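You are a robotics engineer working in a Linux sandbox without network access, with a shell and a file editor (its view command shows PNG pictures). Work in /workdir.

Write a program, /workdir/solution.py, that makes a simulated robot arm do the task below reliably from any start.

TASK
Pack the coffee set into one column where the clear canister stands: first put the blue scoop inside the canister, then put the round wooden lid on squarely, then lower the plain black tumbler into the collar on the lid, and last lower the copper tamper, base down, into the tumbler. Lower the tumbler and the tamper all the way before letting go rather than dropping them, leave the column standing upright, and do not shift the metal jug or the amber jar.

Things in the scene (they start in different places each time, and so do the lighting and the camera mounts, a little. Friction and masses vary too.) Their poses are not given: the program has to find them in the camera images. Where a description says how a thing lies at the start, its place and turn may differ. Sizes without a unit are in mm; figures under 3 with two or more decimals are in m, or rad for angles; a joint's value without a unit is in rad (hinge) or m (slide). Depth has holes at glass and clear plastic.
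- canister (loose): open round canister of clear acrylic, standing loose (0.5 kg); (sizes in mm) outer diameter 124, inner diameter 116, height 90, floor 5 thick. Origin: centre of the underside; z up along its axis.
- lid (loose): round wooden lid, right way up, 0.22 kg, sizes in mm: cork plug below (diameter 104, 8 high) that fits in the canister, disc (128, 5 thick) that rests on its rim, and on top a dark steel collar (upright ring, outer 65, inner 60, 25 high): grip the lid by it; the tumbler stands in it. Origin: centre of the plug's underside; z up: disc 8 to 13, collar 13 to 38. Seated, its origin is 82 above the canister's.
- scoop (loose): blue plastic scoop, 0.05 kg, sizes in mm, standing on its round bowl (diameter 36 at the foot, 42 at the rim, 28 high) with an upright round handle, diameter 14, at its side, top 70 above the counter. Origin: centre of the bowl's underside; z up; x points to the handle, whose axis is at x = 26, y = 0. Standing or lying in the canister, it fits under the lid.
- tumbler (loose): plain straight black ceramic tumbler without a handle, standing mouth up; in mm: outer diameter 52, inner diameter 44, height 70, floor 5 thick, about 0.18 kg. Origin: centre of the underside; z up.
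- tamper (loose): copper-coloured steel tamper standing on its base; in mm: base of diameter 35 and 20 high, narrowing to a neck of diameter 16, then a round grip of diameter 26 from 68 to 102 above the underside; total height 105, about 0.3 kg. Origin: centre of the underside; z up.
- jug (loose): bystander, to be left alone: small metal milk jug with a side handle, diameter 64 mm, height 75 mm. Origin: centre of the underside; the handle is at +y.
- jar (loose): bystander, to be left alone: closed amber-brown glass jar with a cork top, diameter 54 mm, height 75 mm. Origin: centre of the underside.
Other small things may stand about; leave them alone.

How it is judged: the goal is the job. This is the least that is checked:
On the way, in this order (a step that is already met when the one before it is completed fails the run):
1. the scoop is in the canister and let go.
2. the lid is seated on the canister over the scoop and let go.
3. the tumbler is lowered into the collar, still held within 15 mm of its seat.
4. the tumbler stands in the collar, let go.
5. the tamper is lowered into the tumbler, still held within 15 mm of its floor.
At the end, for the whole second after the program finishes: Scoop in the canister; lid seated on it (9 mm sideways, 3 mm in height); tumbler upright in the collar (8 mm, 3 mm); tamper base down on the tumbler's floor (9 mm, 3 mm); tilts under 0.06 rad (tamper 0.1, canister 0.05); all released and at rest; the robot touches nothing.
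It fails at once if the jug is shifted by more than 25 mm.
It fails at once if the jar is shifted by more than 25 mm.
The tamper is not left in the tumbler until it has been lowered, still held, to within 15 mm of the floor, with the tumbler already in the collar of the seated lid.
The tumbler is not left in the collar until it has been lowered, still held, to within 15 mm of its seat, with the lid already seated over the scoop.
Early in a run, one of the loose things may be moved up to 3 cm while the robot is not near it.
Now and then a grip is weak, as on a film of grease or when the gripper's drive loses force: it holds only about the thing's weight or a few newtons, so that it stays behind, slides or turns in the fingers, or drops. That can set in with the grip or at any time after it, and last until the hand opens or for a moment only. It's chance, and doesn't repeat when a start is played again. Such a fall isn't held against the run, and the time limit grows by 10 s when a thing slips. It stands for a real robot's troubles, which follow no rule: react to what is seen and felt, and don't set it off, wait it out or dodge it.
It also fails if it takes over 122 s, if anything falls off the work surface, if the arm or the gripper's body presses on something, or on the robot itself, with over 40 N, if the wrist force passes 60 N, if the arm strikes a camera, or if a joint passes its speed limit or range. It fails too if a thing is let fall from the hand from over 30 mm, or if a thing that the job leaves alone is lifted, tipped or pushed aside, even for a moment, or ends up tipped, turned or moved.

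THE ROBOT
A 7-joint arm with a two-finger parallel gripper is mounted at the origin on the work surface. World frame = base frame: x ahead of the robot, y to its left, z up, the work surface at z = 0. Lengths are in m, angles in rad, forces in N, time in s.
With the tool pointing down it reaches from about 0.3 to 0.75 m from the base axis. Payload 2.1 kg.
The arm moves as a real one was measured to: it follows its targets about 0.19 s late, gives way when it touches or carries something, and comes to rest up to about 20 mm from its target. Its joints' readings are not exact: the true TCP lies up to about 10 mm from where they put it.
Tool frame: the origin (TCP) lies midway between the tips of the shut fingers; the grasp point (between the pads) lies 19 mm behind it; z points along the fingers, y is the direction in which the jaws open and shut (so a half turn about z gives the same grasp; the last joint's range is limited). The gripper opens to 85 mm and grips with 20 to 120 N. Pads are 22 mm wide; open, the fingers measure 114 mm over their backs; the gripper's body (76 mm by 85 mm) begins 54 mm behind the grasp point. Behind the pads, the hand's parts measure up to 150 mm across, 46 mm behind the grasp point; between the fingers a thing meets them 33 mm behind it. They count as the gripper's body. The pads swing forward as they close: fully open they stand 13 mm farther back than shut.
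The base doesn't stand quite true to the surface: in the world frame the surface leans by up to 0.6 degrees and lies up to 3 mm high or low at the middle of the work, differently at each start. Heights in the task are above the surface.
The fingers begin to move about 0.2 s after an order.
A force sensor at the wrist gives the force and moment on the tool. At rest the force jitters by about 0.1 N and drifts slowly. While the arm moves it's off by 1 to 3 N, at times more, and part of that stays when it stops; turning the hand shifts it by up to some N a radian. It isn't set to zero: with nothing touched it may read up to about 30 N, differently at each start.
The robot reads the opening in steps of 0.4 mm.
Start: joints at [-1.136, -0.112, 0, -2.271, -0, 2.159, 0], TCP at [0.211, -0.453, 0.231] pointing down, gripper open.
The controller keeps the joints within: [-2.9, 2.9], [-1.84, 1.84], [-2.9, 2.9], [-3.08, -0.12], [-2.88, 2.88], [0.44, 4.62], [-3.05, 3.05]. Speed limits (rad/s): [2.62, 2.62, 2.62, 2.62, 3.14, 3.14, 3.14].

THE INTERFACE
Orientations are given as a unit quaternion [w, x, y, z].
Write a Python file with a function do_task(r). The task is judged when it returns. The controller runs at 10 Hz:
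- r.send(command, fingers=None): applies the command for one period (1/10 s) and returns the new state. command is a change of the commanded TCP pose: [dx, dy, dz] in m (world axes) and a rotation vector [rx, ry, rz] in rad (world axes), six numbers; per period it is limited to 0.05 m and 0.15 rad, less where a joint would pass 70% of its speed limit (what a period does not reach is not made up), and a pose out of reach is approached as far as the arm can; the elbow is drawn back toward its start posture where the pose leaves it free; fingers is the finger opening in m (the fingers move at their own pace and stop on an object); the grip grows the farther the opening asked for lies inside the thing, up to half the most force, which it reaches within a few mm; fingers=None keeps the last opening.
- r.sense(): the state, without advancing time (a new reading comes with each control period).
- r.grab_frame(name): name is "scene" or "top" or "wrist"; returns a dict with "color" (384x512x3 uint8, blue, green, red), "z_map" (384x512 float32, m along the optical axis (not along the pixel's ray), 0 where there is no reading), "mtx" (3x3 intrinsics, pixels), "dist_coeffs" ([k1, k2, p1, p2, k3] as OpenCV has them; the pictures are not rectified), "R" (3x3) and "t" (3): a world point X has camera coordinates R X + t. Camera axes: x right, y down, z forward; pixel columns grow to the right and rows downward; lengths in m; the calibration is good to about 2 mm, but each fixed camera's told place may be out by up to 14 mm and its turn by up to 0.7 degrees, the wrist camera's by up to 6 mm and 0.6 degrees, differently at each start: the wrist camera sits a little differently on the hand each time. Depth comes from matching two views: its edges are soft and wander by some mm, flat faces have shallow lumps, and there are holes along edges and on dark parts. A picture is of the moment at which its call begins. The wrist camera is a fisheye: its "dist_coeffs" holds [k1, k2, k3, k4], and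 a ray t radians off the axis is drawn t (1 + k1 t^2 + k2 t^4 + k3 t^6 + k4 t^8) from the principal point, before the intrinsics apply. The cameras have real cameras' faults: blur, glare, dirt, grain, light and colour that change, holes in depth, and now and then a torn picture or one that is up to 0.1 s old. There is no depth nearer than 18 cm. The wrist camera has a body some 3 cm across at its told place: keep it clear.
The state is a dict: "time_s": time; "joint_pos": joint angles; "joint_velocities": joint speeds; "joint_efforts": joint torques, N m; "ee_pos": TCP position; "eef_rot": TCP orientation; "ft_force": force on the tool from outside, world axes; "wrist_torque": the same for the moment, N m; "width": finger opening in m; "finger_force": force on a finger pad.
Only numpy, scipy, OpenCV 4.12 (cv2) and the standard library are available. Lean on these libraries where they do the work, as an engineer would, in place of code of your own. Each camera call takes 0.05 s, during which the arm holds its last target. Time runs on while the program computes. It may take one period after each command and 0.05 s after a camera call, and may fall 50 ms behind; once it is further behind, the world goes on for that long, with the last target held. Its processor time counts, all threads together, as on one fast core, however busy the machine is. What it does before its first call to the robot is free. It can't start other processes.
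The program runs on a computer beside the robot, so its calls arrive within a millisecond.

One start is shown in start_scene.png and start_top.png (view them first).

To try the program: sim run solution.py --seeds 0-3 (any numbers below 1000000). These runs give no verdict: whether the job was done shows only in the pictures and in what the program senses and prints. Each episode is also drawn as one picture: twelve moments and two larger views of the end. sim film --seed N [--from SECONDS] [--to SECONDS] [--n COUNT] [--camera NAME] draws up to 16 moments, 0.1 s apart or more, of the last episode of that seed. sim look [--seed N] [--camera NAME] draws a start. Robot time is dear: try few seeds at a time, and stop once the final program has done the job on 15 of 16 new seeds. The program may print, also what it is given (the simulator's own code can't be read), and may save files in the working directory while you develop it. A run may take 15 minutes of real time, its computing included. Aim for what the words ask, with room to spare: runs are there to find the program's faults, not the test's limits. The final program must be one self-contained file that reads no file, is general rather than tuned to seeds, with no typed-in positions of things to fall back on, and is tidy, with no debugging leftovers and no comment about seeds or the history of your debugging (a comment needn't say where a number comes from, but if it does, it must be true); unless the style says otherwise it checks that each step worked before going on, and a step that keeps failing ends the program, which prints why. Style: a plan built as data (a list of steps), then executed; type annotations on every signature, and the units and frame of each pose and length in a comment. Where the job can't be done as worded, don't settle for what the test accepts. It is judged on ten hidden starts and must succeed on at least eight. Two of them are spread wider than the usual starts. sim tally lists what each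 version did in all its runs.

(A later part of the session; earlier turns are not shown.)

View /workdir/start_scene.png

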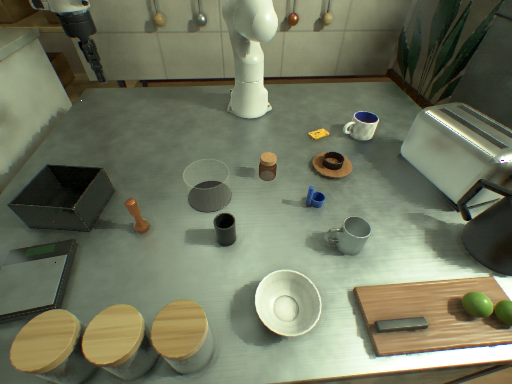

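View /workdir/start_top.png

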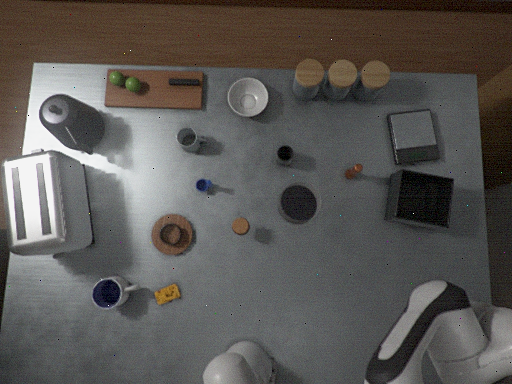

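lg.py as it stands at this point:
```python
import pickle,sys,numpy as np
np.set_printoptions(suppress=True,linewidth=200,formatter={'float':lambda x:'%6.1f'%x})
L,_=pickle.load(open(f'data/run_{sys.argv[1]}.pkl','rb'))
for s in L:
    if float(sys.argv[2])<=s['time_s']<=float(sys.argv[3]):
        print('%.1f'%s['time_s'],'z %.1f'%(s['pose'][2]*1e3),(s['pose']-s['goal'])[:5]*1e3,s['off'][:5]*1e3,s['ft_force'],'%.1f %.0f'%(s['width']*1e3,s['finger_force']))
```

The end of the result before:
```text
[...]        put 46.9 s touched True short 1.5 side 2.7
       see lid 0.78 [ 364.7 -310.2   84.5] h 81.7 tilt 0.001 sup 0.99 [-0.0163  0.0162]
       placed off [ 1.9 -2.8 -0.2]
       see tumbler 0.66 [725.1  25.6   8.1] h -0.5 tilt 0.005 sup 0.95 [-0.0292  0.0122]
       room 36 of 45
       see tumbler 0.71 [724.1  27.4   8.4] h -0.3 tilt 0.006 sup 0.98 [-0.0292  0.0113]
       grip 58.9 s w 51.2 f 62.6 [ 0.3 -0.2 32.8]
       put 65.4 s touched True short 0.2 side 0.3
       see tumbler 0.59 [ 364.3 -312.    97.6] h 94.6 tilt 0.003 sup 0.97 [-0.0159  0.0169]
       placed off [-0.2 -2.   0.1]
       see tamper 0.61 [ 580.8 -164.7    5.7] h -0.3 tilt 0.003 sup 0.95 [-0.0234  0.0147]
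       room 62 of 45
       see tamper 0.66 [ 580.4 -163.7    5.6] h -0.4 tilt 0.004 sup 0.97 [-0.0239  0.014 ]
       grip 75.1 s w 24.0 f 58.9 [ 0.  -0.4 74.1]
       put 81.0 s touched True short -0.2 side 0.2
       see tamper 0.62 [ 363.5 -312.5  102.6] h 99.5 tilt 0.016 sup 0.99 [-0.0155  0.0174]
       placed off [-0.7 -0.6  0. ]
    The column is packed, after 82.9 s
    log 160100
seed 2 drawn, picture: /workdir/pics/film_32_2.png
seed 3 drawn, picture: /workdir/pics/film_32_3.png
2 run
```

```bash
cd /workdir; python3 lg.py 160100 39.5 42.1; echo;  python3 lg.py 160100 44.2 47.6;echo; python3 lg.py 160100 61.5 66;echo; python3 lg.py 292466 54.5 58.6; python3 - <<'E'
import pickle,numpy as np
L,_=pickle.load(open('data/run_160100.pkl','rb'))
for s in L[::5]: print('%.1f'%s['time_s'],(s['goal'][:3]*1e3).astype(int),'%.1f'%s['goal'][5],int(s['width']*1e3),end=' | ')
E
```

```text
39.5 z 69.3 [   1.3  -10.6    6.2  -14.5   -5.2] [   5.5   -1.9    1.3   -3.0  -12.4] [   3.5    0.4    0.0] 84.8 0
39.6 z 65.5 [   1.3  -10.5    8.4  -14.1   -4.9] [   4.7    4.4    2.2    5.5   -9.5] [   3.1    0.9   -0.1] 84.8 0
39.8 z 61.7 [   1.4  -10.4   10.7  -13.5   -5.1] [   4.3    6.9    2.2    8.5   -8.1] [   2.9   -0.2    0.7] 84.8 0
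39.9 z 57.3 [   1.1   -8.9   12.2  -11.6   -5.7] [   4.2    7.9    2.2    9.8   -6.8] [   2.0   -0.4   -0.7] 84.8 0
40.0 z 52.0 [   0.1   -6.4   13.0   -9.5   -5.8] [   4.6    8.5    1.9   11.3   -5.4] [   3.0    0.1    0.1] 84.8 0
40.0 z 46.1 [  -1.1   -4.1    9.6   -7.6   -4.9] [   5.2    9.5    2.0   13.7   -4.3] [   2.8    0.2    0.4] 84.8 0
40.1 z 40.5 [  -2.4   -2.7    6.5   -5.8   -2.7] [   6.1   10.0    2.2   14.7   -4.3] [   2.9   -0.8    0.2] 84.8 0
40.2 z 36.4 [  -3.0   -2.1    4.9   -3.6   -1.1] [   7.0   10.4    2.4   14.8   -4.5] [   2.7    0.5    0.1] 84.8 0
40.4 z 33.9 [  -2.6   -1.8    4.9   -1.6   -1.2] [   7.5   10.8    2.5   14.6   -3.9] [   3.0   -0.2   -0.1] 84.8 0
40.5 z 32.6 [  -1.3   -1.4    6.0   -0.0   -2.6] [   7.4   11.1    1.9   14.5   -2.6] [   3.4   -0.1    0.3] 84.8 0
40.5 z 31.5 [   0.2   -0.6    4.9    1.1   -4.3] [   6.9   11.0    0.9   14.0   -1.1] [   2.5   -0.3    0.1] 84.8 0
40.6 z 30.3 [   1.2    0.1    6.3    1.5   -4.3] [   6.4   10.8    0.1   13.5   -0.1] [   2.7    0.1    0.5] 84.8 0
40.8 z 28.9 [   1.7    0.8    7.4    2.0   -4.4] [   5.9   10.4   -0.6   12.8    1.0] [   3.0   -0.1    0.4] 84.8 0
40.9 z 27.0 [   2.2    1.4    7.9    2.6   -4.9] [   5.2    9.9   -1.1   12.0    2.5] [   3.2    0.8    1.0] 84.8 0
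41.0 z 24.5 [   2.6    1.7    6.5    3.0   -5.4] [   4.4    9.4   -1.9   11.1    4.1] [   4.0   -0.0    0.6] 84.8 0
41.0 z 22.0 [   2.8    1.8    4.0    2.9   -5.0] [   4.0    9.2   -2.1   10.8    4.7] [   2.7   -0.1   -0.0] 84.8 0
41.1 z 20.1 [   2.6    1.6    2.1    2.2   -3.7] [   3.6    8.9   -2.3   10.5    5.1] [   3.2   -0.1    0.3] 84.8 0
41.2 z 19.1 [   2.4    1.4    1.1    1.6   -2.7] [   3.6    8.9   -2.3   10.5    5.1] [   3.5   -0.1    0.7] 72.7 0
41.4 z 20.5 [   3.0    1.8    2.5    2.5   -4.7] [   3.6    8.9   -2.3   10.5    5.1] [   4.1   -1.2    0.5] 61.9 68
41.5 z 20.3 [   3.3    2.0    2.3    2.4   -4.7] [   3.6    8.9   -2.3   10.5    5.1] [   2.9   -1.0   -2.0] 61.9 68
41.5 z 19.8 [   3.2    2.0    0.8    2.1   -4.4] [   3.6    8.9   -2.3   10.5    5.1] [   2.3   -0.3    2.2] 61.9 68
41.6 z 19.8 [   3.2    2.0   -1.2    2.1   -4.3] [   3.6    8.9   -2.3   10.5    5.1] [   2.6   -0.4    2.2] 61.9 68
41.8 z 19.8 [   3.2    2.0   -4.2    2.4   -4.1] [   3.6    8.9   -2.3   10.5    5.1] [   3.1   -0.8    2.0] 61.9 68
41.9 z 19.8 [   3.2    2.0   -8.2    3.2   -3.7] [   3.6    8.9   -2.3   10.5    5.1] [   3.9   -0.3    2.0] 61.9 68
42.0 z 19.8 [   3.0    1.9  -12.2    3.8   -2.4] [   3.6    8.9   -2.3   10.5    5.1] [   4.5    0.5    1.3] 61.9 68
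42.0 z 20.0 [   1.8    1.4  -17.9    3.0    2.6] [   3.6    8.9   -2.3   10.5    5.1] [   3.3   -0.1   -0.8] 61.9 68

44.2 z 135.5 [   4.5   60.6   -5.0   13.0    7.0] [   3.6    8.9   -2.3   10.5    5.1] [   2.2   -1.2   -1.5] 61.9 68
44.4 z 137.7 [   2.0   50.8   -2.8    5.1    3.0] [   3.6    8.9   -2.3   10.5    5.1] [   4.9   -0.1   -2.6] 61.9 68
44.5 z 138.3 [  -0.6   39.1   -2.3    2.2    1.6] [   3.6    8.9   -2.3   10.5    5.1] [   2.9   -1.7   -1.1] 61.9 68
44.5 z 137.7 [  -3.0   25.6   -2.9    3.0    2.1] [   3.6    8.9   -2.3   10.5    5.1] [   2.0   -0.8   -1.9] 61.9 68
44.6 z 136.5 [  -4.6   14.0   -4.2    2.7    4.9] [   3.6    8.9   -2.3   10.5    5.1] [   3.9   -1.7   -1.6] 61.9 68
44.8 z 135.0 [  -5.0    8.6   -5.6    2.4    8.1] [   3.6    8.9   -2.3   10.5    5.1] [   3.1   -1.2   -1.9] 61.9 68
44.9 z 134.0 [  -4.1    7.8   -6.7    2.7   10.3] [   5.3    5.8    0.4    9.4    0.9] [   3.4   -0.7   -2.4] 61.9 68
45.0 z 133.5 [  -2.9    8.8   -7.2    3.3   11.0] [   5.8    3.5    2.1    8.5   -1.8] [   3.3   -0.4   -2.5] 61.9 68
45.0 z 134.1 [  -1.6    9.0   -0.6    3.1    9.8] [   5.7    0.9    3.8    7.7   -4.2] [   3.7    0.5   -2.2] 61.9 68
45.1 z 133.9 [  -1.3    8.8    5.3    5.4    8.3] [   5.9   -1.1    4.5    5.6   -5.5] [   3.6    0.2   -2.7] 61.9 68
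45.2 z 131.4 [  -2.3    8.5    8.8    9.5    9.4] [   7.1   -3.2    5.4    1.8   -8.7] [   4.1   -0.0   -1.8] 61.9 68
45.4 z 127.4 [  -2.8    6.7    7.3   10.1    9.0] [   8.0   -4.4    5.4   -0.9  -11.0] [   4.1    0.3   -1.8] 61.9 68
45.5 z 122.8 [  -2.9    4.5    5.2    8.3    8.7] [   8.6   -5.0    5.8   -2.0  -13.1] [   3.5    0.4   -1.3] 61.9 68
45.5 z 119.0 [  -2.6    2.8    3.8    5.7    7.9] [   9.1   -5.3    6.3   -2.7  -14.8] [   3.3   -0.9   -1.8] 61.9 68
45.6 z 116.0 [  -1.9    1.9    3.3    3.8    6.7] [   9.4   -5.7    7.0   -3.4  -16.3] [   3.1   -0.4   -1.4] 61.9 68
45.8 z 113.8 [  -1.1    1.4    1.1    2.5    5.2] [   9.5   -6.0    7.3   -3.9  -17.2] [   3.3   -0.4   -1.8] 61.9 68
45.9 z 112.4 [  -0.6    1.1   -0.2    1.7    4.3] [   9.5   -6.2    7.4   -4.1  -18.2] [   3.6   -0.0   -2.0] 61.9 68
46.0 z 112.1 [  -0.4    0.8   -0.5    1.0    3.5] [   9.6   -6.4    7.4   -4.2  -18.9] [   3.6    0.4   -2.1] 61.9 68
46.0 z 112.3 [  -0.2    0.4    2.1    0.4    2.4] [   9.6   -6.4    7.5   -4.2  -19.3] [   3.7   -0.1   -1.8] 61.9 68
46.1 z 112.2 [   0.1    0.1    4.6    0.0    0.6] [   9.5   -6.3    7.3   -4.1  -18.9] [   3.3   -0.0   -2.2] 61.9 68
46.2 z 111.4 [   0.6   -0.2    6.3   -0.2   -0.9] [   9.2   -6.2    6.8   -4.1  -18.2] [   2.9    0.3   -1.8] 61.9 68
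46.4 z 109.6 [   1.1   -0.1    6.9   -0.2   -1.2] [   8.8   -6.2    6.2   -4.0  -18.0] [   3.1    0.5   -1.9] 61.9 68
46.5 z 107.0 [   1.4   -0.0    6.8   -0.2   -0.6] [   8.3   -6.3    6.0   -4.0  -18.1] [   3.0   -0.3   -2.0] 61.9 68
46.5 z 104.0 [   1.7    0.0    6.3   -0.0    0.3] [   7.9   -6.3    5.9   -4.0  -18.5] [   3.3   -0.1   -2.6] 61.9 68
46.6 z 100.9 [   1.7   -0.2    5.8    0.1    1.0] [   7.4   -6.1    6.0   -4.1  -18.9] [   2.9   -0.1   -2.0] 61.9 68
46.8 z 99.2 [   2.1   -0.8    6.6   -0.3   -0.3] [   6.8   -5.7    5.3   -3.9  -18.2] [   3.4    0.1   -1.1] 61.9 68
46.9 z 99.2 [   2.3   -1.2    9.0   -0.8   -2.2] [   6.1   -5.3    3.5   -3.5  -17.0] [   2.8    0.8    2.6] 61.9 68
47.0 z 99.2 [   2.6   -1.6    0.0   -1.5   -3.6] [   6.1   -5.3    3.5   -3.5  -17.0] [   2.7    0.9    2.8] 61.9 68
47.0 z 99.2 [   2.6   -1.6   -0.0   -1.3   -3.8] [   6.1   -5.3    3.5   -3.5  -17.0] [   2.7    1.1    4.3] 61.9 68
47.1 z 98.9 [   2.4   -1.7   -0.3   -0.8   -3.5] [   6.1   -5.3    3.5   -3.5  -17.0] [   3.9   -0.3    0.1] 74.8 0
47.2 z 98.9 [   2.1   -1.9   -0.3   -0.5   -3.6] [   6.1   -5.3    3.5   -3.5  -17.0] [   3.3   -0.1    0.4] 84.8 0
47.4 z 98.9 [   2.0   -2.0   -0.3   -0.3   -3.8] [   6.1   -5.3    3.5   -3.5  -17.0] [   3.4    0.0    0.2] 84.8 0
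47.5 z 98.9 [   2.1   -2.0   -5.8   -0.0   -3.9] [   6.1   -5.3    3.5   -3.5  -17.0] [   3.6   -0.0    0.3] 84.8 0
47.5 z 99.3 [   2.4   -2.3  -19.0   -0.5   -4.9] [   6.1   -5.3    3.5   -3.5  -17.0] [   3.4    0.4   -1.3] 84.8 0

61.5 z 187.3 [   7.1    4.6   -2.9   22.9    9.8] [   6.7    7.2    4.4   17.0  -11.4] [   2.3   -1.9   -0.6] 51.2 63
61.6 z 187.4 [   3.3    2.9   -2.9   23.8    8.4] [   6.7    7.2    4.4   17.0  -11.4] [   2.9   -0.2   -1.3] 51.2 63
61.7 z 187.1 [   3.0    3.5   -3.2   23.7    8.3] [   5.6    5.8    5.7    7.5  -14.7] [   2.9   -0.2   -1.5] 51.2 63
61.8 z 186.9 [   3.7    4.7   -3.4   22.9    8.8] [   4.5    4.5    6.6    2.1  -16.9] [   3.7    0.3   -1.8] 51.2 63
61.9 z 186.8 [   4.6    5.0    2.5   20.1    7.0] [   2.9    2.9    7.6   -2.4  -18.3] [   3.7    0.4   -1.4] 51.2 63
62.0 z 185.4 [   4.6    4.6    7.1   16.5    3.8] [   1.9    2.0    8.3   -4.9  -18.0] [   4.0   -0.1   -1.6] 51.2 63
62.1 z 181.9 [   2.9    4.4    9.6   13.4    0.9] [   1.7    0.9    9.2   -8.1  -17.6] [   3.2    0.3   -1.6] 51.2 63
62.2 z 177.6 [   0.6    4.5    7.8   11.1   -1.3] [   2.3   -0.4    9.1  -10.6  -16.8] [   3.8   -0.2   -2.2] 51.2 63
62.3 z 174.1 [  -1.4    4.8    6.8    9.3   -2.5] [   3.1   -1.8    8.6  -12.7  -16.0] [   3.6    0.4   -1.9] 51.2 63
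62.4 z 171.9 [  -2.0    4.6    7.1    6.9   -3.8] [   3.6   -2.9    7.7  -13.7  -14.6] [   3.6    0.7   -1.8] 51.2 63
62.5 z 170.1 [  -1.7    4.0    7.8    4.0   -5.0] [   3.8   -3.7    7.0  -14.0  -13.0] [   3.4    0.5   -1.7] 51.2 63
62.6 z 167.8 [  -1.1    3.1    5.5    1.6   -4.8] [   4.0   -4.2    6.3  -13.8  -11.9] [   3.2   -0.0   -1.0] 51.2 63
62.7 z 165.1 [  -0.9    2.4    2.8    0.4   -3.0] [   4.2   -4.7    6.1  -13.8  -11.9] [   3.9    0.3   -2.5] 51.2 63
62.8 z 163.0 [  -1.1    2.0    0.7    0.1   -0.7] [   4.6   -5.1    6.3  -13.8  -12.3] [   3.8    0.2   -1.7] 51.2 63
62.9 z 161.7 [  -1.3    1.5   -0.6   -0.3    0.7] [   5.0   -5.5    6.8  -13.7  -12.8] [   4.5    0.2   -1.6] 51.2 63
63.0 z 161.3 [  -1.5    1.1   -1.0   -0.9    1.2] [   5.4   -5.6    7.1  -13.2  -13.0] [   2.9    0.1   -1.6] 51.2 63
63.1 z 161.3 [  -1.6    0.8   -1.0   -1.7    1.1] [   5.8   -5.8    7.2  -12.5  -13.2] [   2.9    0.3   -1.6] 51.2 63
63.2 z 161.4 [  -1.6    0.6   -0.9   -2.2    1.3] [   6.3   -5.9    7.4  -11.8  -13.7] [   3.2    0.2   -1.3] 51.2 63
63.3 z 161.4 [  -1.7    0.5   -0.9   -2.7    1.6] [   6.7   -6.1    7.7  -11.0  -14.2] [   3.5    0.0   -1.7] 51.2 63
63.4 z 161.5 [  -1.7    0.5   -0.8   -3.2    1.8] [   7.2   -6.2    7.9  -10.1  -14.7] [   3.5    0.2   -1.3] 51.2 63
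63.5 z 161.5 [  -1.7    0.5   -0.8   -3.6    2.0] [   7.6   -6.3    8.1   -9.0  -15.3] [   3.4    0.2   -1.6] 51.2 63
63.6 z 161.6 [  -1.7    0.3   -0.7   -4.1    2.1] [   8.1   -6.3    8.2   -7.8  -15.9] [   3.1    0.1   -1.6] 51.2 63
63.7 z 161.9 [  -1.5    0.1   -0.4   -4.7    1.8] [   8.4   -6.3    8.3   -6.4  -16.2] [   3.5    0.3   -1.7] 51.2 63
63.8 z 162.3 [  -1.1   -0.1   -0.0   -4.7    0.8] [   8.6   -6.2    8.1   -5.2  -16.1] [   3.5    0.7   -1.6] 51.2 63
63.9 z 162.6 [  -0.8   -0.2    0.3   -4.3   -0.5] [   8.7   -6.2    8.0   -4.3  -15.6] [   3.7    0.2   -1.6] 51.2 63
64.0 z 162.7 [  -0.4   -0.2    2.9   -3.7   -1.4] [   8.7   -6.1    7.9   -3.5  -15.0] [   3.4   -0.1   -1.8] 51.2 63
64.1 z 162.1 [  -0.4   -0.0    4.8   -2.3   -1.0] [   8.8   -6.2    7.8   -3.3  -15.0] [   3.8   -0.6   -1.3] 51.2 63
64.2 z 160.5 [  -0.5    0.2    5.8   -0.6    0.3] [   9.0   -6.3    7.7   -3.6  -15.6] [   3.9   -0.4   -1.8] 51.2 63
64.3 z 158.3 [  -0.3    0.1    6.0    0.3    1.1] [   9.0   -6.2    7.4   -3.9  -16.1] [   3.7   -0.7   -2.1] 51.2 63
64.4 z 155.8 [   0.2   -0.3    6.0    0.6    1.4] [   8.8   -6.0    7.3   -4.0  -16.4] [   3.2   -0.7   -1.4] 51.2 63
64.5 z 153.1 [   0.7   -0.7    5.8    0.7    1.6] [   8.5   -5.7    7.3   -4.1  -16.8] [   3.7    0.0   -1.5] 51.2 63
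64.6 z 150.5 [   1.1   -1.1    5.7    0.7    1.8] [   8.1   -5.4    7.2   -4.4  -17.4] [   3.8    0.3   -1.9] 51.2 63
64.7 z 148.1 [   1.5   -1.5    5.8    0.7    2.0] [   7.6   -4.9    7.0   -4.6  -18.0] [   3.3    0.5   -2.5] 51.2 63
64.8 z 145.9 [   1.9   -1.8    6.1    0.7    2.0] [   7.0   -4.3    6.7   -4.7  -18.4] [   3.0   -0.2   -1.9] 51.2 63
64.9 z 143.7 [   2.2   -2.1    6.4    0.5    1.6] [   6.3   -3.7    6.4   -4.8  -18.8] [   3.4   -0.0   -1.8] 51.2 63
65.0 z 141.1 [   2.1   -2.0    6.4    0.4    1.3] [   5.8   -3.3    6.2   -4.9  -19.0] [   3.1    0.5   -1.9] 51.2 63
65.1 z 138.3 [   1.7   -1.5    6.1    0.4    1.1] [   5.6   -3.0    6.1   -5.0  -19.2] [   2.6    0.1   -2.1] 51.2 63
65.2 z 135.5 [   1.0   -1.0    5.7    0.5    1.0] [   5.5   -2.9    6.2   -5.2  -19.5] [   2.9    0.1   -1.7] 51.2 63
65.3 z 132.8 [   0.5   -0.5    5.5    0.5    0.8] [   5.5   -2.9    6.1   -5.3  -19.6] [   3.0    0.0   -1.6] 51.2 63
65.4 z 130.5 [   0.2   -0.2    5.7    0.2    0.3] [   5.5   -2.9    6.0   -5.2  -19.6] [  -1.0    3.0   14.0] 51.2 64
65.5 z 130.6 [   0.6   -0.7    0.1   -1.1   -2.1] [   5.5   -2.9    6.0   -5.2  -19.6] [   2.5    0.2    1.9] 51.2 63
65.6 z 130.6 [   0.7   -0.7    0.1   -1.1   -2.2] [   5.5   -2.9    6.0   -5.2  -19.6] [   3.0    0.5    1.1] 51.2 63
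65.7 z 130.6 [   0.7   -0.7    0.1   -1.4   -2.4] [   5.5   -2.9    6.0   -5.2  -19.6] [   3.5    0.2   -0.0] 64.1 0
65.8 z 130.6 [   0.8   -0.7    0.1   -1.5   -2.5] [   5.5   -2.9    6.0   -5.2  -19.6] [   3.3    0.3    0.5] 77.3 0
65.9 z 130.6 [   0.8   -0.8    0.2   -1.6   -2.6] [   5.5   -2.9    6.0   -5.2  -19.6] [   3.6    0.1    0.2] 78.0 0

54.6 z 186.4 [   1.6    4.6    6.9   15.1    9.3] [   1.8    4.4    7.7   -1.5  -19.1] [  -0.5   -2.5  -12.1] 50.8 63
54.7 z 182.5 [  -0.3    4.1    9.0   15.2    8.2] [   2.4    3.4    8.7   -5.7  -21.3] [   0.4   -1.7  -11.9] 50.8 63
54.8 z 178.2 [  -2.3    3.2    7.2   13.4    6.4] [   3.6    2.8    8.7   -8.6  -22.5] [  -0.6   -2.3  -12.7] 50.8 63
54.9 z 174.8 [  -3.9    2.3    6.4   10.1    4.4] [   5.0    2.5    8.2  -10.2  -23.1] [  -0.6   -2.2  -12.5] 50.8 63
55.0 z 172.8 [  -4.2    1.6    6.8    6.9    1.9] [   6.0    2.2    7.4  -11.1  -22.8] [  -1.1   -2.4  -12.4] 50.8 63
55.1 z 171.0 [  -3.7    1.2    7.6    4.6   -0.7] [   6.7    1.9    6.8  -11.9  -22.0] [  -0.5   -2.4  -12.2] 50.8 63
55.2 z 168.8 [  -2.7    0.9    5.3    3.0   -2.2] [   7.1    1.7    6.2  -12.5  -21.2] [  -1.3   -2.7  -12.3] 50.8 63
55.3 z 166.2 [  -2.1    0.6    2.7    1.6   -1.7] [   7.6    1.7    6.0  -12.5  -21.1] [  -0.2   -2.3  -12.6] 50.8 63
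55.4 z 164.2 [  -1.9    0.3    0.7    0.4   -0.5] [   8.1    1.7    6.1  -12.2  -21.4] [  -0.0   -3.1  -12.8] 50.8 63
55.5 z 163.0 [  -1.8    0.0   -0.5   -0.3    0.1] [   8.5    1.8    6.5  -12.0  -21.5] [  -0.2   -2.4  -12.4] 50.8 63
55.6 z 162.7 [  -1.6   -0.1   -0.8   -0.5   -0.0] [   8.9    1.8    6.7  -12.0  -21.3] [  -0.4   -2.4  -12.5] 50.8 63
55.7 z 162.7 [  -1.5   -0.2   -0.8   -0.4   -0.4] [   9.2    1.8    6.9  -11.9  -21.1] [  -0.1   -2.5  -12.5] 50.8 63
55.8 z 162.7 [  -1.4   -0.2   -0.8   -0.5   -0.6] [   9.6    1.9    7.1  -11.7  -20.9] [  -0.5   -2.2  -12.1] 50.8 63
55.9 z 162.7 [  -1.4   -0.3   -0.8   -0.5   -0.6] [  10.0    2.0    7.3  -11.6  -20.8] [  -0.3   -2.4  -12.1] 50.8 63
56.0 z 162.7 [  -1.4   -0.4   -0.8   -0.6   -0.7] [  10.3    2.1    7.5  -11.4  -20.6] [  -0.3   -2.6  -12.2] 50.8 63
56.1 z 162.7 [  -1.4   -0.4   -0.7   -0.7   -0.7] [  10.7    2.3    7.7  -11.2  -20.4] [  -0.4   -2.6  -12.4] 50.8 63
56.2 z 162.7 [  -1.3   -0.5   -0.7   -0.8   -0.8] [  11.0    2.4    7.9  -11.0  -20.2] [  -0.4   -2.6  -12.1] 50.8 63
56.3 z 162.7 [  -1.3   -0.5   -0.7   -0.8   -0.8] [  11.4    2.5    8.1  -10.8  -20.0] [  -0.4   -2.5  -12.3] 50.8 63
56.4 z 162.9 [  -1.2   -0.5   -0.6   -0.8   -1.1] [  11.6    2.6    8.2  -10.5  -19.6] [  -0.2   -2.6  -12.2] 50.8 63
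56.5 z 163.2 [  -0.8   -0.4   -0.3   -0.7   -1.7] [  11.7    2.7    8.1  -10.4  -18.9] [  -0.6   -2.1  -12.8] 50.8 63
56.6 z 163.5 [  -0.5   -0.3    2.5   -0.6   -2.5] [  11.8    2.8    8.1  -10.2  -18.1] [  -0.5   -2.2  -12.0] 50.8 63
56.7 z 163.3 [  -0.5   -0.4    4.8   -0.8   -2.3] [  11.9    2.9    7.8  -10.0  -17.6] [  -0.2   -2.2  -12.8] 50.8 63
56.8 z 162.2 [  -0.3   -0.4    6.2   -1.1   -1.7] [  12.0    3.0    7.5   -9.6  -17.4] [  -0.4   -2.6  -12.0] 50.8 63
56.9 z 160.1 [   0.0   -0.3    6.6   -1.4   -1.2] [  11.9    3.1    7.1   -9.1  -17.3] [   0.5   -2.2  -12.7] 50.8 63
57.0 z 157.4 [   0.5   -0.3    6.4   -1.8   -0.5] [  11.6    3.1    6.9   -8.5  -17.3] [   0.0   -2.7  -12.1] 50.8 63
57.1 z 154.5 [   1.0   -0.2    6.0   -2.3    0.1] [  11.2    3.1    6.9   -7.8  -17.5] [  -0.3   -2.8  -12.1] 50.8 63
57.2 z 151.7 [   1.6   -0.1    5.7   -2.7    0.7] [  10.6    3.1    6.9   -7.0  -17.8] [  -0.6   -2.7  -12.6] 50.8 63
57.3 z 149.1 [   2.1   -0.0    5.6   -2.9    1.0] [  10.0    3.1    6.8   -6.2  -18.1] [  -0.5   -3.0  -12.5] 50.8 63
57.4 z 146.8 [   2.6    0.0    5.9   -3.1    1.0] [   9.2    3.1    6.6   -5.4  -18.3] [   0.2   -2.5  -11.9] 50.8 63
57.5 z 144.6 [   3.0    0.1    6.2   -3.2    0.7] [   8.3    3.1    6.3   -4.5  -18.4] [   0.0   -2.1  -12.0] 50.8 63
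57.6 z 142.2 [   2.9    0.0    6.2   -3.2    0.4] [   7.6    3.1    6.1   -3.7  -18.4] [  -0.1   -2.4  -11.8] 50.8 63
57.7 z 139.5 [   2.3   -0.2    6.1   -3.2    0.2] [   7.2    3.2    6.0   -2.8  -18.4] [  -0.1   -2.7  -12.1] 50.8 63
57.8 z 136.8 [   1.5   -0.3    5.8   -3.3    0.1] [   7.1    3.3    5.9   -2.0  -18.4] [  -0.8   -2.9  -11.7] 50.8 63
57.9 z 134.1 [   0.8   -0.5    5.6   -3.3   -0.1] [   7.0    3.5    5.9   -1.1  -18.4] [  -0.9   -2.4  -11.7] 50.8 63
58.0 z 131.6 [   0.4   -0.6    5.7   -3.2   -0.6] [   7.0    3.7    5.8   -0.3  -18.1] [  -5.4   -4.8    6.1] 50.8 65
58.1 z 131.8 [   1.1   -0.6    0.1   -2.6   -3.3] [   7.0    3.7    5.8   -0.3  -18.1] [  -1.3   -2.9   -9.1] 50.8 63
58.2 z 131.7 [   1.1   -0.5    0.1   -2.6   -3.2] [   7.0    3.7    5.8   -0.3  -18.1] [  -1.0   -2.6   -9.2] 50.8 63
58.3 z 131.8 [   1.2   -0.5    0.1   -2.5   -3.5] [   7.0    3.7    5.8   -0.3  -18.1] [  -0.7   -2.3  -10.8] 63.7 0
58.4 z 131.8 [   1.2   -0.5    0.1   -2.5   -3.6] [   7.0    3.7    5.8   -0.3  -18.1] [  -0.7   -2.5  -10.0] 77.3 0
58.5 z 131.8 [   1.2   -0.5    0.1   -2.5   -3.7] [   7.0    3.7    5.8   -0.3  -18.1] [  -0.3   -2.6  -10.5] 78.0 0
58.6 z 131.8 [   1.2   -0.5   -4.7   -2.5   -3.6] [   7.0    3.7    5.8   -0.3  -18.1] [  -0.4   -2.4  -10.5] 78.0 0
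1.0 [ 210 -447  226] -1.1 85 | 1.5 [ 245 -351  219] -1.1 84 | 2.0 [ 311 -169  205] -1.0 84 | 2.5 [384  31 190] -0.9 84 | 3.0 [440 187 178] -0.8 84 | 3.5 [457 234 170] -0.8 84 | 4.0 [457 234 150] -0.8 84 | 4.5 [457 234 150] -0.8 84 | 5.0 [457 234 150] -0.8 84 | 5.5 [457 234 150] -0.8 84 | 6.2 [457 234 150] -0.6 84 | 6.7 [457 234 150] 0.0 84 | 7.2 [457 234 150] 0.5 84 | 7.7 [457 234 150] 0.5 84 | 8.2 [457 234 150] 0.5 84 | 8.7 [457 234 150] 0.5 84 | 9.3 [457 234 150] 0.5 84 | 9.8 [457 234 150] 0.9 84 | 10.3 [457 234 150] 1.5 84 | 10.8 [457 234 150] 1.8 84 | 11.3 [457 234 150] 1.8 84 | 11.9 [457 232 150] 1.8 84 | 12.4 [462 180 157] 1.4 84 | 12.9 [471  88 171] 0.8 84 | 13.4 [480   0 184] 0.2 84 | 13.9 [484 -38 190] -0.1 84 | 14.4 [484 -38 190] -0.1 84 | 14.9 [484 -38 190] -0.1 84 | 15.4 [484 -38 190] -0.1 84 | 16.1 [480 -36 172] -0.0 84 | 16.6 [470 -29 123] 0.0 41 | 17.2 [471 -29 113] 0.0 41 | 17.8 [472 -30  94] 0.0 41 | 18.2 [472 -30  64] 0.0 41 | 18.8 [472 -30  54] 0.0 41 | 19.2 [472 -30  49] 0.0 41 | 19.8 [472 -30  45] 0.0 28 | 20.2 [472 -30  48] 0.0 11 | 20.8 [472 -30  81] 0.0 11 | 21.2 [472 -30 166] 0.0 11 | 21.8 [ 445 -132  166] -0.2 11 | 22.2 [ 402 -298  166] -0.6 11 | 22.8 [ 391 -340  166] -0.7 11 | 23.2 [ 391 -340  166] -0.7 11 | 23.8 [ 391 -340  166] -0.7 11 | 24.2 [ 391 -340  166] -0.7 11 | 24.9 [ 364 -310  168] -0.7 11 | 25.4 [ 361 -307  169] -0.7 11 | 25.9 [ 361 -307  146] -0.7 11 | 26.4 [ 361 -307  141] -0.7 11 | 26.9 [ 361 -307  141] -0.7 11 | 27.4 [ 361 -307  138] -0.7 11 | 27.9 [ 361 -307  126] -0.7 11 | 28.4 [ 361 -307  103] -0.7 11 | 28.9 [ 361 -307   73] -0.7 11 | 29.4 [ 361 -307   53] -0.7 11 | 29.9 [ 361 -307   41] -0.7 11 | 30.4 [ 361 -307   48] -0.7 40 | 30.9 [ 361 -307  105] -0.7 41 | 31.4 [ 371 -315  148] -0.7 41 | 31.9 [ 375 -318  150] -0.7 84 | 32.5 [ 384 -260  154] -0.6 84 | 33.0 [414 -80 167] -0.2 84 | 33.5 [447 121 181] 0.2 84 | 34.0 [466 238 189] 0.5 84 | 34.5 [467 242 190] 0.5 84 | 35.0 [467 242 190] 0.5 84 | 35.5 [467 242 190] 0.5 84 | 36.2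 [467 242 184] 0.5 84 | 36.8 [464 242  98] 0.5 84 | 37.2 [464 242  93] 0.5 84 | 37.8 [464 242  93] 0.5 84 | 38.2 [464 242  93] 0.5 84 | 39.0 [464 242  90] 0.5 84 | 39.5 [464 244  65] 0.5 84 | 40.0 [464 244  39] 0.5 84 | 40.5 [464 244  26] 0.5 84 | 41.0 [464 244  18] 0.5 84 | 41.5 [464 244  18] 0.5 61 | 42.0 [464 244  32] 0.5 61 | 42.5 [464 244 117] 0.5 61 | 43.0 [457 207 138] 0.4 61 | 43.5 [426  32 139] 0.0 61 | 44.0 [ 388 -178  140] -0.4 61 | 44.5 [ 365 -304  140] -0.7 61 | 45.0 [ 364 -309  140] -0.7 61 | 45.5 [ 364 -309  117] -0.7 61 | 46.0 [ 364 -309  112] -0.7 61 | 46.5 [ 364 -309  100] -0.7 61 | 47.0 [ 364 -309   99] -0.7 61 | 47.5 [ 364 -309  104] -0.7 84 | 48.0 [ 364 -309  172] -0.7 84 | 48.5 [ 364 -308  172] -0.7 84 | 49.0 [ 364 -308  172] -0.7 84 | 49.5 [ 364 -308  172] -0.7 84 | 50.0 [ 364 -308  172] -0.7 84 | 50.7 [ 437 -239  176] -0.6 84 | 51.2 [ 585 -100  183] -0.2 84 | 51.7 [702   8 189] 0.0 84 | 52.2 [715  21 190] 0.0 84 | 52.7 [715  21 190] 0.0 84 | 53.2 [715  21 190] 0.0 84 | 53.7 [715  21 190] 0.0 84 | 54.4 [721  26 132] 0.0 78 | 54.9 [721  27 128] 0.0 78 | 55.4 [721  27 128] 0.0 78 | 56.0 [722  27 111] 0.0 78 | 56.5 [723  27  92] 0.0 78 | 57.0 [723  27  62] 0.0 78 | 57.5 [723  27  49] 0.0 78 | 58.0 [723  27  41] 0.0 78 | 58.5 [723  27  42] 0.0 51 | 59.0 [723  27  60] 0.0 51 | 59.5 [723  27 166] 0.0 51 | 60.0 [693   0 187] -0.0 51 | 60.5 [ 559 -125  188] -0.3 51 | 61.0 [ 413 -261  189] -0.6 51 | 61.5 [ 363 -309  190] -0.7 51 | 62.0 [ 363 -309  178] -0.7 51 | 62.5 [ 363 -309  162] -0.7 51 | 63.0 [ 363 -309  162] -0.7 51 | 63.5 [ 363 -309  162] -0.7 51 | 64.0 [ 363 -309  159] -0.7 51 | 64.5 [ 363 -309  147] -0.7 51 | 65.0 [ 363 -309  134] -0.7 51 | 65.5 [ 363 -309  130] -0.7 51 | 66.0 [ 363 -309  135] -0.7 78 | 66.5 [ 363 -309  212] -0.7 78 | 67.0 [ 364 -310  217] -0.7 84 | 67.7 [ 427 -266  212] -0.6 84 | 68.2 [ 556 -177  201] -0.3 84 | 68.7 [ 574 -164  199] -0.3 84 | 69.2 [ 574 -164  199] -0.3 84 | 69.7 [ 574 -164  199] -0.3 84 | 70.2 [ 574 -164  199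] -0.3 84 | 70.9 [ 577 -162  160] -0.3 55 | 71.4 [ 577 -162  160] -0.3 55 | 72.1 [ 577 -162  150] -0.3 55 | 72.6 [ 578 -162  130] -0.3 55 | 73.1 [ 578 -162  100] -0.3 55 | 73.6 [ 578 -162   88] -0.3 55 | 74.1 [ 578 -162   79] -0.3 55 | 74.6 [ 578 -162   79] -0.3 23 | 75.1 [ 578 -162   93] -0.3 23 | 75.6 [ 578 -162  183] -0.3 23 | 76.1 [ 578 -162  273] -0.3 23 | 76.6 [ 485 -226  275] -0.5 23 | 77.1 [ 367 -306  276] -0.7 23 | 77.6 [ 362 -310  276] -0.7 23 | 78.1 [ 362 -310  253] -0.7 23 | 78.6 [ 362 -310  248] -0.7 23 | 79.1 [ 362 -310  238] -0.7 23 | 79.6 [ 362 -310  222] -0.7 23 | 80.1 [ 362 -310  192] -0.7 23 | 80.6 [ 362 -310  180] -0.7 23 | 81.1 [ 362 -310  176] -0.7 23 | 81.6 [ 362 -310  180] -0.7 55 | 82.1 [ 362 -310  253] -0.7 55 | 82.6 [ 364 -311  257] -0.7 82 |
```

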